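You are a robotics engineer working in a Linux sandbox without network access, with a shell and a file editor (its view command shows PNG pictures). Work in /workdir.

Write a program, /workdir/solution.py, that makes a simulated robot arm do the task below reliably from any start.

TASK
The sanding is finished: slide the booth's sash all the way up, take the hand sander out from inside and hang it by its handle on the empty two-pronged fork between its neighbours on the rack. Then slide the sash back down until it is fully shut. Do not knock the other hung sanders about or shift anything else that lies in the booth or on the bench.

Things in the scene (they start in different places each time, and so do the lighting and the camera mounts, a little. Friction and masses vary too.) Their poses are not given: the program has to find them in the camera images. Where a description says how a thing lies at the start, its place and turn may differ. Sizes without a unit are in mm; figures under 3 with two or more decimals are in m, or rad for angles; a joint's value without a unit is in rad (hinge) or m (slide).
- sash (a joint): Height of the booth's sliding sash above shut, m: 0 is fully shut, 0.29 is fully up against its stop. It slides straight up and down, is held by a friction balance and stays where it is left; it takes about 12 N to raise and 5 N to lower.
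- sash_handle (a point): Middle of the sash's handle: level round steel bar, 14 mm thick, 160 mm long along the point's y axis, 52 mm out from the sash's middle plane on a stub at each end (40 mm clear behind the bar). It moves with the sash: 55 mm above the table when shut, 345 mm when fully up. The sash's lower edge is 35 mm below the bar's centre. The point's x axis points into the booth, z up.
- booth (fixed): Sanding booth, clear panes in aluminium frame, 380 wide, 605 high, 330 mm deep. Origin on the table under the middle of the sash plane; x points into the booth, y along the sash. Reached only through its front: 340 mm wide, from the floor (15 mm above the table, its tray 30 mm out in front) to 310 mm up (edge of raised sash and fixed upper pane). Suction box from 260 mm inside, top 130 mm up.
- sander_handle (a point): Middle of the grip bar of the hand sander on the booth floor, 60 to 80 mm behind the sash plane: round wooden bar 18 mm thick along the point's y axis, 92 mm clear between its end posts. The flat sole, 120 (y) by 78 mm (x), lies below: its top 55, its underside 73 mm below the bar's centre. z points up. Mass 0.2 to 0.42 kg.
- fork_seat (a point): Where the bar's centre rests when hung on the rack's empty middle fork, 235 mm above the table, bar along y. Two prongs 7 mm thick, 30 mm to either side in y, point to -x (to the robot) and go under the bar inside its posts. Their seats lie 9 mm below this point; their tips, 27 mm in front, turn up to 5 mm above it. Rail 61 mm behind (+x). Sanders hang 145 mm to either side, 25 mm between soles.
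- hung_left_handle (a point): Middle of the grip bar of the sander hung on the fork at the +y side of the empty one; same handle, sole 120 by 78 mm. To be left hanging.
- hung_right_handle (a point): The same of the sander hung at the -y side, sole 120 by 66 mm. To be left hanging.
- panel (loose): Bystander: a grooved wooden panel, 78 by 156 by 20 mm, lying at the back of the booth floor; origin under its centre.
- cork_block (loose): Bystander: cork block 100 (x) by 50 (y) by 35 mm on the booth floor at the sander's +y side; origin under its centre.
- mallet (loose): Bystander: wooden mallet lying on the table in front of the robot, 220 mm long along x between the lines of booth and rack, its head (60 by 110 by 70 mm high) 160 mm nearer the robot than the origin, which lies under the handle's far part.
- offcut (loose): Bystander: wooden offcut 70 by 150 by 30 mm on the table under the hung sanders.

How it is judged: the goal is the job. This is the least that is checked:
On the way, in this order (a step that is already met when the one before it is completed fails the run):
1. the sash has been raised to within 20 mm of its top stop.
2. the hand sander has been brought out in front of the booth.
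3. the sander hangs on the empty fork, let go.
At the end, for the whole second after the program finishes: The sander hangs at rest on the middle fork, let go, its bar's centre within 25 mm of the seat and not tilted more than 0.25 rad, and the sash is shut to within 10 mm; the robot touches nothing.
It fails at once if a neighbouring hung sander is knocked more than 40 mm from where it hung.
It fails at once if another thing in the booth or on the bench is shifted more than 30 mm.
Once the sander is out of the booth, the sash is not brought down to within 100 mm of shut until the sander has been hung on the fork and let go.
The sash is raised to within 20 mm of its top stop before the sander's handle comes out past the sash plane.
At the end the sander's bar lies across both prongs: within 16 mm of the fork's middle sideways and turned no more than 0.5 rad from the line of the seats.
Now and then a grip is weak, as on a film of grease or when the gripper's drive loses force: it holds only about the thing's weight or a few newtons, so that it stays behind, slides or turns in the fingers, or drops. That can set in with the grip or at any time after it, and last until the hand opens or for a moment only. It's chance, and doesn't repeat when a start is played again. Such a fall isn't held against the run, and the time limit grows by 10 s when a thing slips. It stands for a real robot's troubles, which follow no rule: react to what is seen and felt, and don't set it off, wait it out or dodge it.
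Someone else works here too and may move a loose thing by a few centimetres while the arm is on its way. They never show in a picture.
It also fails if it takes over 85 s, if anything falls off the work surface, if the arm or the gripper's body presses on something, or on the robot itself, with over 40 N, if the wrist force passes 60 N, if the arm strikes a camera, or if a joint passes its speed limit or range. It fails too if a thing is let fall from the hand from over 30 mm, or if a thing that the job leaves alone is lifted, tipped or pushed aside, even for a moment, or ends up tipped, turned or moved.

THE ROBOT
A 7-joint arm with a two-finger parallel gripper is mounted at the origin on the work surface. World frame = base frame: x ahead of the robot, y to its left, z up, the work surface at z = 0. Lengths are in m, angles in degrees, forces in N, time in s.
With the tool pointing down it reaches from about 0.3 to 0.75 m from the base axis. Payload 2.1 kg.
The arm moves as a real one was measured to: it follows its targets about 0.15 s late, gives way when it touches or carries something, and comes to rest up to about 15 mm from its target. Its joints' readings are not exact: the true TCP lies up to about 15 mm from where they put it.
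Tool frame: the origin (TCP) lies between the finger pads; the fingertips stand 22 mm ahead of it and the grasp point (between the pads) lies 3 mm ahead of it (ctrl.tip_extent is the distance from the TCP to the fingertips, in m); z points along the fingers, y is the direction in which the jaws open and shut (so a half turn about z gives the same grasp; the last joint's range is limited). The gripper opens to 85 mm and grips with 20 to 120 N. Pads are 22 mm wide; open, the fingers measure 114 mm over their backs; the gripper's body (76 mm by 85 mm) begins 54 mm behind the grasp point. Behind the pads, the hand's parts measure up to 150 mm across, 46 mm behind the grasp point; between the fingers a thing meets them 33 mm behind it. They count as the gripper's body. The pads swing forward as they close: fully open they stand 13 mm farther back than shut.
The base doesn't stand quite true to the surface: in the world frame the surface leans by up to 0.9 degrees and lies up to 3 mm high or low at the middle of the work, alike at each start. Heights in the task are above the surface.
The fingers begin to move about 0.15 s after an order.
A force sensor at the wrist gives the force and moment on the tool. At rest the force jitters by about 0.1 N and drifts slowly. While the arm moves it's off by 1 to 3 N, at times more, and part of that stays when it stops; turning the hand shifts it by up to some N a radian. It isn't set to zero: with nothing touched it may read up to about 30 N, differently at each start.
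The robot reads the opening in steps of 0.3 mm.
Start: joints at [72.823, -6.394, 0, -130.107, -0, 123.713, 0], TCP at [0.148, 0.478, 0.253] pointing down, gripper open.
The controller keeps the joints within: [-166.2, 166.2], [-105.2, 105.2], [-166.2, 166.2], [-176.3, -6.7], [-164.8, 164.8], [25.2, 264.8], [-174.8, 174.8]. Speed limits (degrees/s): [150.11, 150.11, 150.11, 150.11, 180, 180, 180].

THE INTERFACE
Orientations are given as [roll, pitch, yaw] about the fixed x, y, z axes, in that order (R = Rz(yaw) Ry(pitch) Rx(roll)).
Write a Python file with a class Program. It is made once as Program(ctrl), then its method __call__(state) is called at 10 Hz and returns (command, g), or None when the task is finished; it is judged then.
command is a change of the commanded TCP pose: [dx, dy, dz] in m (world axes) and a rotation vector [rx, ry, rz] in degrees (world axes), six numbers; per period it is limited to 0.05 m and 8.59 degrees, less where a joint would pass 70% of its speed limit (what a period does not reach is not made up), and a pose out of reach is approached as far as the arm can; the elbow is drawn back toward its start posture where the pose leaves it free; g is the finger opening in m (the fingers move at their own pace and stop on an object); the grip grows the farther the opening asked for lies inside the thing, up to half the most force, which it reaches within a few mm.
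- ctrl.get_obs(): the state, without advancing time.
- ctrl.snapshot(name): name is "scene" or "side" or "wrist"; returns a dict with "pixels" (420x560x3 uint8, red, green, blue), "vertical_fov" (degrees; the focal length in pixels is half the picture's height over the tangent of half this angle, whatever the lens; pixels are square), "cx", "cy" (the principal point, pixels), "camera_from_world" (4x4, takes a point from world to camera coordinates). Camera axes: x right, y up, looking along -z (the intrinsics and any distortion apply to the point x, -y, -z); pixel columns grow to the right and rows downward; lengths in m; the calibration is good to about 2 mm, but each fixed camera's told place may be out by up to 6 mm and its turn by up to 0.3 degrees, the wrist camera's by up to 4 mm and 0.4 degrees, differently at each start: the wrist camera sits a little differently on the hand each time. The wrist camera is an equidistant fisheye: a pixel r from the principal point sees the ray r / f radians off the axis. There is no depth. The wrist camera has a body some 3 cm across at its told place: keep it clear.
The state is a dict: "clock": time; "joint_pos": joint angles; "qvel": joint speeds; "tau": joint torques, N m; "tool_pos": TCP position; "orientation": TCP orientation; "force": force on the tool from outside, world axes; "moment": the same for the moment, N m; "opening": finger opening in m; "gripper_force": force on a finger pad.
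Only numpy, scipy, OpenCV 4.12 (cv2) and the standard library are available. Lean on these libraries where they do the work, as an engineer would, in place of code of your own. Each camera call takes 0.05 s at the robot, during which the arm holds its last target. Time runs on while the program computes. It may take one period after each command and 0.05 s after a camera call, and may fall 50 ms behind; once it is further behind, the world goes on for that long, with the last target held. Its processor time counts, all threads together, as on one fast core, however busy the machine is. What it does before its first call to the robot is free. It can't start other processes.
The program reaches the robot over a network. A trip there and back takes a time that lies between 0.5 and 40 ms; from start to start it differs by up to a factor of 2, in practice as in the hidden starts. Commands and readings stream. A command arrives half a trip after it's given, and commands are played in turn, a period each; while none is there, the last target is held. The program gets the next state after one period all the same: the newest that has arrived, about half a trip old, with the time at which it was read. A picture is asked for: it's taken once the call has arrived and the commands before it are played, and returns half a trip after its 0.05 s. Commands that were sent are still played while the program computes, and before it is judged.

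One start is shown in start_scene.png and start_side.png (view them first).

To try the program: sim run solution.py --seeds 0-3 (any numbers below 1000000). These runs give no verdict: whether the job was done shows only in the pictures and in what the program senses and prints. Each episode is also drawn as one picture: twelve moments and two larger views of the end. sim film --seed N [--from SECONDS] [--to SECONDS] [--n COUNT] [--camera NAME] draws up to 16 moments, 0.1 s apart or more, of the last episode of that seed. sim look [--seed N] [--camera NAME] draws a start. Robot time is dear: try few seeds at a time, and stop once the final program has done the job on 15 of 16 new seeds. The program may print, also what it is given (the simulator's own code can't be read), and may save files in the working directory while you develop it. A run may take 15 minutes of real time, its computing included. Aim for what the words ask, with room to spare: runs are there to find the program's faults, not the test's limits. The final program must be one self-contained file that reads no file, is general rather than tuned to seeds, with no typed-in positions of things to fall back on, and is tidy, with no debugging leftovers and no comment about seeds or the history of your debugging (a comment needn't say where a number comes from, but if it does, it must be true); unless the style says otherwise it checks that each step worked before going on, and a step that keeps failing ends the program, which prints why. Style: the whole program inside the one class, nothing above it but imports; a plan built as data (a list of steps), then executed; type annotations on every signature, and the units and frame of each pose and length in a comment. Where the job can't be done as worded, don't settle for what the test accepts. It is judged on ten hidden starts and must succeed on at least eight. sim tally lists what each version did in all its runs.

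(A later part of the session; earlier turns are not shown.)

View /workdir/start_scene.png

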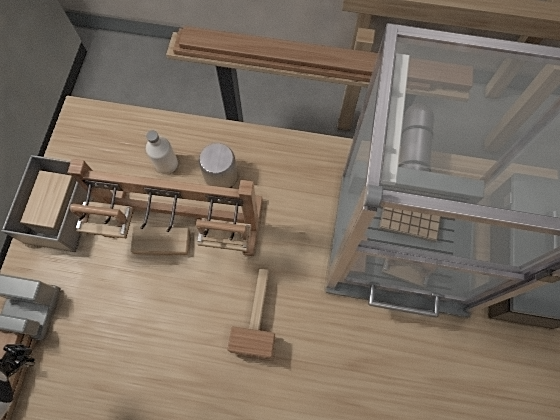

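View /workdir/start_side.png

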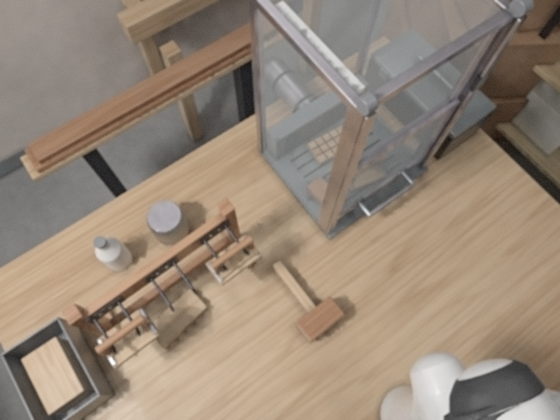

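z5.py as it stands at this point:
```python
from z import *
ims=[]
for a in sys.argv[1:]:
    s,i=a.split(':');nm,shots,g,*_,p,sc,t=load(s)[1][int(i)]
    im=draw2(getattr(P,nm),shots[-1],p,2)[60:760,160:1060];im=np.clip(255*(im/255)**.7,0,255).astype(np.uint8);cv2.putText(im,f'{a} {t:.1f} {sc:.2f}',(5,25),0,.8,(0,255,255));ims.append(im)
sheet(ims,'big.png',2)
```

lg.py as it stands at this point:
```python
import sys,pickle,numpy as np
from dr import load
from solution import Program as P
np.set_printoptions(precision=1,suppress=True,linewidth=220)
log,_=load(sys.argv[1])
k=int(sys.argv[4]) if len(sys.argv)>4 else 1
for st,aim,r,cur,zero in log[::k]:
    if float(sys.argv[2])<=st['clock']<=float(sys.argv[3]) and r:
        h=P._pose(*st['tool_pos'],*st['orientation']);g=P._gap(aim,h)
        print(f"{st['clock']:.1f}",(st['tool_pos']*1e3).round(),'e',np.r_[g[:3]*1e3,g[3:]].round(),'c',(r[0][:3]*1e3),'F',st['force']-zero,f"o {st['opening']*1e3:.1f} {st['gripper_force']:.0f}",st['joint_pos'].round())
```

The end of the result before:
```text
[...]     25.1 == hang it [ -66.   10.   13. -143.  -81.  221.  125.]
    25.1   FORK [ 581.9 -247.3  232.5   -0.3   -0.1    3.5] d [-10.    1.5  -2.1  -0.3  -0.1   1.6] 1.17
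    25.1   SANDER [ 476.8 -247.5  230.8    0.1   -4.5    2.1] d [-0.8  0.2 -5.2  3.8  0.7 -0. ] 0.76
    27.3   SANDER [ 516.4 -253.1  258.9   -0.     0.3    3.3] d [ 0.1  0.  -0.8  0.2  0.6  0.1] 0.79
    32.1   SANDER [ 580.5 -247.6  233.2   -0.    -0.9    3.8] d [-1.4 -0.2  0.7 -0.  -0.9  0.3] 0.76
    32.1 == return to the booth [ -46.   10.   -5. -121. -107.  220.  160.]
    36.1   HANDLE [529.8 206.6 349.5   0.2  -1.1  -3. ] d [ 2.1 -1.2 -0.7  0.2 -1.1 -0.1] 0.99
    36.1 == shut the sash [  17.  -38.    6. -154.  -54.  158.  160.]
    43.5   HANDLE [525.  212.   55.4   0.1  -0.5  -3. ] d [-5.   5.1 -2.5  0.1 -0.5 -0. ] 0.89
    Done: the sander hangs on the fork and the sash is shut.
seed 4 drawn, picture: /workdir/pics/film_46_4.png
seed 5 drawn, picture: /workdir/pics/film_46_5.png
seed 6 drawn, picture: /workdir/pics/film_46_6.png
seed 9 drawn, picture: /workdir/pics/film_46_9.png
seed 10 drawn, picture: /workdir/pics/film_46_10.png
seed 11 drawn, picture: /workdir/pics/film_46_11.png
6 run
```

```bash
cd /workdir && export OMP_NUM_THREADS=1; mkdir -p d/v8; for s in 004 005 006 009 010 011; do cp d/r$s.pkl d/v8/; done; python3 z5.py 6:12 10:12 4:12 9:8 6:10 11:12; python3 lg.py 9 19 21.6; python3 lg.py 10 26.8 31; sim tally | tail -4
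```

View /workdir/big.png

```text
19.1 [ 588. -305.  126.] e [ 20.  -8. -14.   0.   0.   1.] c [ 6.6 -3.2 -4.3] F [ 0.  -0.   0.2] o 60.0 0 [  81.  -66. -111. -135.    7.  205. -170.]
19.2 [ 595. -307.  121.] e [ 19.  -7. -13.   0.   0.   1.] c [ 6.6 -1.1 -4. ] F [-0.7 -0.3  0.4] o 60.0 0 [  82.  -66. -112. -133.    7.  205. -170.]
19.3 [ 603. -310.  116.] e [ 19.  -4. -12.   0.   0.   1.] c [ 6.5 -0.  -4. ] F [0.  0.  0.4] o 60.0 0 [  83.  -67. -113. -131.    7.  204. -170.]
19.4 [ 610. -312.  112.] e [ 19.  -1. -12.   0.   0.   0.] c [ 6.6  0.3 -4. ] F [ 0.3 -0.5  0.7] o 60.0 0 [  85.  -68. -114. -129.    7.  204. -170.]
19.5 [ 616. -313.  108.] e [ 19.  -0. -12.   0.   0.   0.] c [ 6.8  0.2 -4.1] F [ 0.2 -0.3 -0. ] o 60.0 0 [  86.  -68. -114. -128.    6.  203. -170.]
19.6 [ 623. -313.  104.] e [ 18.  -0. -11.  -0.   0.   0.] c [ 5.6 -0.2 -3.3] F [-0.3 -0.7  0. ] o 60.0 0 [  87.  -69. -115. -126.    6.  203. -170.]
19.7 [ 630. -312.  100.] e [15. -1. -9. -0.  0.  0.] c [ 3.3 -0.5 -2. ] F [ 0.1  0.1 -0.1] o 60.0 0 [  88.  -70. -115. -125.    6.  203. -170.]
19.8 [ 636. -312.   96.] e [ 8. -2. -5. -0.  0.  0.] c [-0.3 -0.5  0. ] F [0.6 0.6 0.1] o 60.0 0 [  89.  -70. -115. -124.    6.  203. -170.]
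19.9 [ 642. -312.   93.] e [ 3. -1. -2. -0.  0.  0.] c [-0.5 -0.2  0.2] F [ 0.5  0.  -0.1] o 60.0 0 [  90.  -71. -116. -123.    6.  203. -170.]
20.0 [ 645. -313.   91.] e [-0. -0. -0. -0.  0.  0.] c [0. 0. 0.] F [ 0.3  0.5 -0.2] o 60.0 0 [  91.  -71. -116. -122.    6.  203. -170.]
20.1 [ 645. -314.   91.] e [-1.  1. -0.  0.  0.  0.] c [0. 0. 0.] F [ 0.1  0.1 -0.3] o 60.0 0 [  91.  -71. -116. -122.    6.  203. -170.]
20.2 [ 645. -315.   91.] e [-1.  2. -0.  0.  0.  0.] c [0. 0. 0.] F [ 0.5  0.1 -0.1] o 55.3 0 [  91.  -71. -116. -122.    6.  203. -170.]
20.3 [ 645. -315.   91.] e [-1.  2. -0.  0.  0.  0.] c [0. 0. 0.] F [ 0.3  0.2 -0. ] o 40.7 0 [  91.  -71. -116. -122.    6.  203. -170.]
20.4 [ 645. -315.   91.] e [-1.  2. -0.  0.  0.  0.] c [0. 0. 0.] F [ 0.3  0.3 -0.2] o 25.4 0 [  91.  -71. -116. -122.    6.  203. -170.]
20.5 [ 645. -315.   91.] e [-1.  2. -0.  0.  0.  0.] c [0. 0. 0.] F [-0.  -0.1  0.6] o 16.3 57 [  91.  -71. -116. -122.    6.  203. -171.]
20.6 [ 645. -315.   91.] e [-1.  2.  2.  0.  0.  0.] c [-0.4  0.8  1.7] F [-0.3  0.4  0.5] o 16.3 57 [  91.  -71. -116. -121.    6.  203. -171.]
20.7 [ 645. -315.   91.] e [-1.  2.  5.  0.  0.  0.] c [-0.2  0.5  3.6] F [-0.3  0.4  0.2] o 16.3 57 [  91.  -71. -116. -121.    6.  203. -171.]
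20.8 [ 645. -315.   91.] e [-1.  2. 11.  0.  0.  0.] c [-0.2  0.4  5.8] F [-0.5  0.5  0.3] o 16.3 57 [  91.  -71. -116. -121.    6.  203. -171.]
20.9 [ 646. -315.   91.] e [-1.  2. 16.  0.  0.  0.] c [-0.2  0.4  6.9] F [ 0.  -0.1 -1. ] o 16.3 57 [  91.  -71. -116. -121.    6.  203. -171.]
21.0 [ 646. -315.   92.] e [-1.  2. 20.  0.  0.  0.] c [-0.3  0.5  5.9] F [ 0.1 -0.7 -3.9] o 15.9 57 [  91.  -71. -116. -121.    6.  203. -171.]
21.1 [ 647. -315.   94.] e [-2.  1. 18.  1.  0. -0.] c [-0.7  0.3  3.6] F [-0.1  0.2 -4.5] o 15.9 57 [  91.  -71. -116. -121.    6.  203. -171.]
21.2 [ 649. -315.  101.] e [-4.  2. 12.  1.  1. -0.] c [-1.4  0.4  1.1] F [ 0.5  0.1 -4.4] o 15.9 57 [  91.  -70. -116. -121.    6.  202. -171.]
21.3 [ 650. -316.  107.] e [-6.  2.  6.  1.  1. -0.] c [-1.6  0.7 -0. ] F [ 0.4  0.  -3.9] o 15.9 57 [  91.  -70. -115. -122.    7.  202. -171.]
21.4 [ 650. -316.  111.] e [-5.  3.  2.  1.  1. -1.] c [-1.1  0.7 -0.1] F [ 0.2 -0.2 -3. ] o 15.9 57 [  91.  -69. -115. -122.    7.  202. -171.]
21.5 [ 648. -316.  111.] e [-9.  2.  2.  1.  0. -1.] c [-6.7  0.7  1. ] F [ 0.1 -0.1 -3.4] o 15.9 57 [  91.  -68. -115. -122.    8.  202. -171.]
27.0 [ 435. -248.  262.] e [ 6. -0.  3. -1.  0.  0.] c [ 3.7 -0.2  0.9] F [-0.3  0.1 -0. ] o 15.9 59 [  24.  -37.  -68. -164.  -15.  187.   58.]
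27.1 [ 435. -248.  263.] e [11. -1.  3. -1.  0.  0.] c [ 5.7 -0.4  0.5] F [-0.3  0.1 -0.2] o 15.9 59 [  24.  -37.  -68. -164.  -15.  187.   58.]
27.2 [ 436. -248.  264.] e [15. -1.  1. -1.  0.  0.] c [ 6.6 -0.5 -0. ] F [-0.2  0.6 -0.2] o 15.9 59 [  24.  -37.  -68. -164.  -14.  187.   58.]
27.3 [ 440. -247.  265.] e [18. -2. -0. -1.  0.  0.] c [ 6.6 -0.6 -0.3] F [-0.6  0.  -0.2] o 15.9 59 [  25.  -36.  -67. -163.  -14.  187.   58.]
27.4 [ 445. -246.  267.] e [18. -3. -2. -1.  0.  0.] c [ 6.2 -1.  -0.6] F [-0.2  0.5 -0. ] o 15.9 59 [  26.  -36.  -67. -163.  -13.  187.   58.]
27.5 [ 452. -245.  268.] e [18. -5. -2. -1. -0.  0.] c [ 5.8 -1.4 -0.6] F [-0.3  0.6  0.4] o 15.9 59 [  27.  -35.  -68. -162.  -12.  187.   58.]
27.6 [ 459. -245.  266.] e [17. -5. -1. -1. -1.  0.] c [ 5.7 -1.3 -0. ] F [-0.2  0.1  0.4] o 15.9 59 [  29.  -34.  -68. -161.  -11.  187.   57.]
27.7 [ 465. -246.  264.] e [17. -4.  1. -1. -1. -0.] c [ 6.  -0.8  0.6] F [-0.4 -0.  -0. ] o 15.9 59 [  31.  -33.  -70. -160.   -9.  187.   57.]
27.8 [ 470. -248.  263.] e [18. -3.  2. -1. -1. -0.] c [ 6.2 -0.5  0.9] F [-0.2  0.  -0. ] o 15.9 59 [  33.  -32.  -71. -159.   -8.  187.   56.]
27.9 [ 476. -249.  263.] e [18. -2.  3. -1. -1. -0.] c [ 6.2 -0.3  0.6] F [ 0.1  0.2 -0.7] o 15.9 59 [  35.  -32.  -72. -158.   -7.  187.   55.]
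28.0 [ 482. -250.  264.] e [16. -1.  2. -0. -1. -0.] c [ 4.3 -0.3  0.2] F [-0.6 -0.2 -0.4] o 15.9 59 [  37.  -32.  -73. -157.   -6.  188.   55.]
28.1 [ 488. -250.  264.] e [12. -1.  1. -0. -1. -0.] c [ 1.7 -0.3  0.1] F [-0.5 -0.6  0.1] o 15.9 59 [  39.  -31.  -74. -156.   -5.  188.   54.]
28.2 [ 494. -250.  265.] e [ 6. -1.  1. -0. -0. -0.] c [-0.2 -0.3  0. ] F [0.  0.3 0.3] o 15.9 59 [  41.  -31.  -75. -156.   -5.  189.   54.]
28.3 [ 498. -250.  265.] e [ 2. -1. -0. -0. -0. -0.] c [-0.2 -0.2 -0.8] F [0. 0. 0.] o 15.9 59 [  42.  -31.  -76. -155.   -4.  189.   53.]
28.4 [ 499. -251.  265.] e [ 1. -0. -2. -0. -0. -0.] c [ 0.   0.  -1.6] F [-0.4  0.8  0.2] o 15.9 59 [  43.  -30.  -76. -155.   -3.  189.   53.]
28.5 [ 499. -252.  264.] e [ 1.  1. -4.  0. -0.  0.] c [ 0.3  0.3 -2.5] F [-0.3  0.7  0.6] o 15.9 59 [  43.  -30.  -76. -155.   -2.  190.   53.]
28.6 [ 499. -253.  263.] e [ 1.  2. -6.  0. -0.  0.] c [ 0.4  0.6 -2.9] F [-0.5  0.4  0.3] o 15.9 59 [  43.  -30.  -76. -155.   -2.  190.   52.]
28.7 [ 499. -254.  261.] e [ 1.  2. -7.  0. -0.  0.] c [ 0.3  0.6 -2.9] F [-0.7  0.3  0.4] o 15.9 59 [  43.  -30.  -77. -155.   -2.  190.   51.]
28.8 [ 499. -253.  259.] e [ 1.  2. -8.  0. -0.  0.] c [ 0.1  0.4 -2.8] F [-0.3  0.2  0.6] o 15.9 59 [  44.  -30.  -78. -155.   -1.  190.   51.]
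28.9 [ 500. -253.  256.] e [ 0.  2. -8.  0. -0.  0.] c [-0.1  0.3 -2.8] F [-0.3  0.3  0.3] o 15.9 59 [  45.  -30.  -79. -155.   -1.  191.   50.]
29.0 [ 500. -253.  253.] e [-1.  1. -8.  0. -0.  0.] c [-0.2  0.3 -2.9] F [-0.1  0.2 -0.2] o 15.9 59 [  46.  -30.  -79. -155.   -0.  191.   50.]
29.1 [ 501. -253.  250.] e [-1.  2. -8.  0. -0.  0.] c [-0.2  0.4 -3. ] F [0.2 0.2 0. ] o 15.9 59 [  47.  -30.  -80. -155.    0.  192.   49.]
29.2 [ 501. -253.  248.] e [-1.  2. -9.  0. -0.  0.] c [-0.2  0.6 -3. ] F [-0.6  0.2  0.3] o 15.9 59 [  48.  -30.  -81. -155.    1.  192.   49.]
29.3 [ 500. -254.  245.] e [-1.  2. -9.  0. -0.  0.] c [-0.1  0.6 -3. ] F [-0.7  0.3  0.1] o 15.9 59 [  49.  -30.  -82. -155.    1.  193.   48.]
29.4 [ 500. -254.  241.] e [-0.  2. -8.  1. -0.  0.] c [ 0.   0.5 -2.9] F [0.1 0.5 0.4] o 15.9 59 [  50.  -30.  -83. -155.    1.  193.   48.]
29.5 [ 500. -254.  240.] e [0. 0. 0. 0. 0. 0.] c [ 0.1 -1.   5.6] F [-1.7  0.6  3.5] o 15.9 59 [  50.  -30.  -83. -155.    1.  194.   47.]
29.6 [ 501. -254.  240.] e [-1.  0.  0.  0.  0.  0.] c [0. 0. 0.] F [-3.2  0.7  5.2] o 15.9 59 [  51.  -31.  -84. -155.    2.  195.   47.]
29.7 [ 501. -254.  240.] e [-1.  0. -0. -0.  1.  0.] c [0. 0. 0.] F [-0.3  0.3  1.9] o 15.9 59 [  51.  -31.  -84. -155.    2.  195.   46.]
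29.8 [ 501. -254.  240.] e [-1.  0. -0. -0.  1.  0.] c [0. 0. 0.] F [-0.7 -0.3  3.4] o 20.7 0 [  51.  -31.  -84. -155.    2.  195.   46.]
29.9 [ 501. -254.  240.] e [-1.  0. -0. -0.  1.  0.] c [0. 0. 0.] F [-0.5  0.1  3.1] o 35.6 0 [  51.  -31.  -84. -155.    3.  195.   46.]
30.0 [ 501. -254.  240.] e [-2.  0.  2. -0. -0. -0.] c [-2.3  0.2  1.9] F [-0.5  0.1  3.3] o 47.8 0 [  51.  -31.  -84. -155.    3.  195.   46.]
30.1 [ 501. -254.  240.] e [-7.  0.  6.  0. -0.  0.] c [-4.8  0.3  3.8] F [-0.4  0.2  2.9] o 48.1 0 [  51.  -31.  -84. -155.    3.  195.   45.]
30.2 [ 502. -253.  240.] e [-14.   0.  11.  -0.   0.   0.] c [-7.6  0.3  5.9] F [-0.  -0.1  2.1] o 48.1 0 [  51.  -31.  -84. -155.    4.  195.   45.]
30.3 [ 502. -254.  244.] e [-22.   1.  14.   0.   0.   0.] c [-9.3  0.7  5.9] F [0.5 0.  1.9] o 48.1 0 [  51.  -31.  -83. -155.    4.  195.   45.]
30.4 [ 498. -255.  250.] e [-26.   3.  13.   0.   1.   1.] c [-8.8  1.3  4.7] F [-0.1 -0.1  2.4] o 48.1 0 [  48.  -31.  -81. -156.    4.  195.   45.]
30.5 [ 491. -257.  256.] e [-23.   5.  11.   1.   1.   1.] c [-5.7  1.6  2.7] F [0.4 1.  1.9] o 48.1 0 [  44.  -32.  -78. -157.    4.  195.   45.]
30.6 [ 482. -257.  261.] e [-15.   5.   7.   1.   1.   1.] c [-1.2  1.2  0.4] F [0.7 0.6 2.3] o 48.1 0 [  40.  -32.  -74. -158.    4.  194.   45.]
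30.7 [ 473. -256.  265.] e [-10.   3.   6.   1.   1.   1.] c [-2.8 -1.2  2. ] F [-0.7  0.2  3.3] o 48.1 0 [  36.  -33.  -71. -159.    4.  192.   45.]
30.8 [ 468. -255.  267.] e [-12.  -3.   7.   0.   0.   1.] c [-6.3 -3.8  4.3] F [-0.  -0.   3.3] o 48.1 0 [  34.  -33.  -69. -160.    4.  191.   45.]
30.9 [ 466. -254.  269.] e [-19. -10.  12.   0.   0.   0.] c [-10.4  -6.4   6.7] F [-0.4  0.6  2.5] o 48.1 0 [  32.  -34.  -68. -160.    4.  190.   45.]
version 6, dev.py: 4 runs, on seeds 2-3,13,22; peak wrist force 28 N, highest fall 1 mm, largest shift of a thing to be left alone 0 mm
version 7, dev.py: 4 runs, on seeds 7-8,17,22; peak wrist force 28 N, highest fall 0 mm, largest shift of a thing to be left alone 0 mm
version 8, dev.py: 6 runs, on seeds 4-6,9-11; peak wrist force 28 N, highest fall 0 mm, largest shift of a thing to be left alone 0 mm
The program as it stands hasn't run.
```

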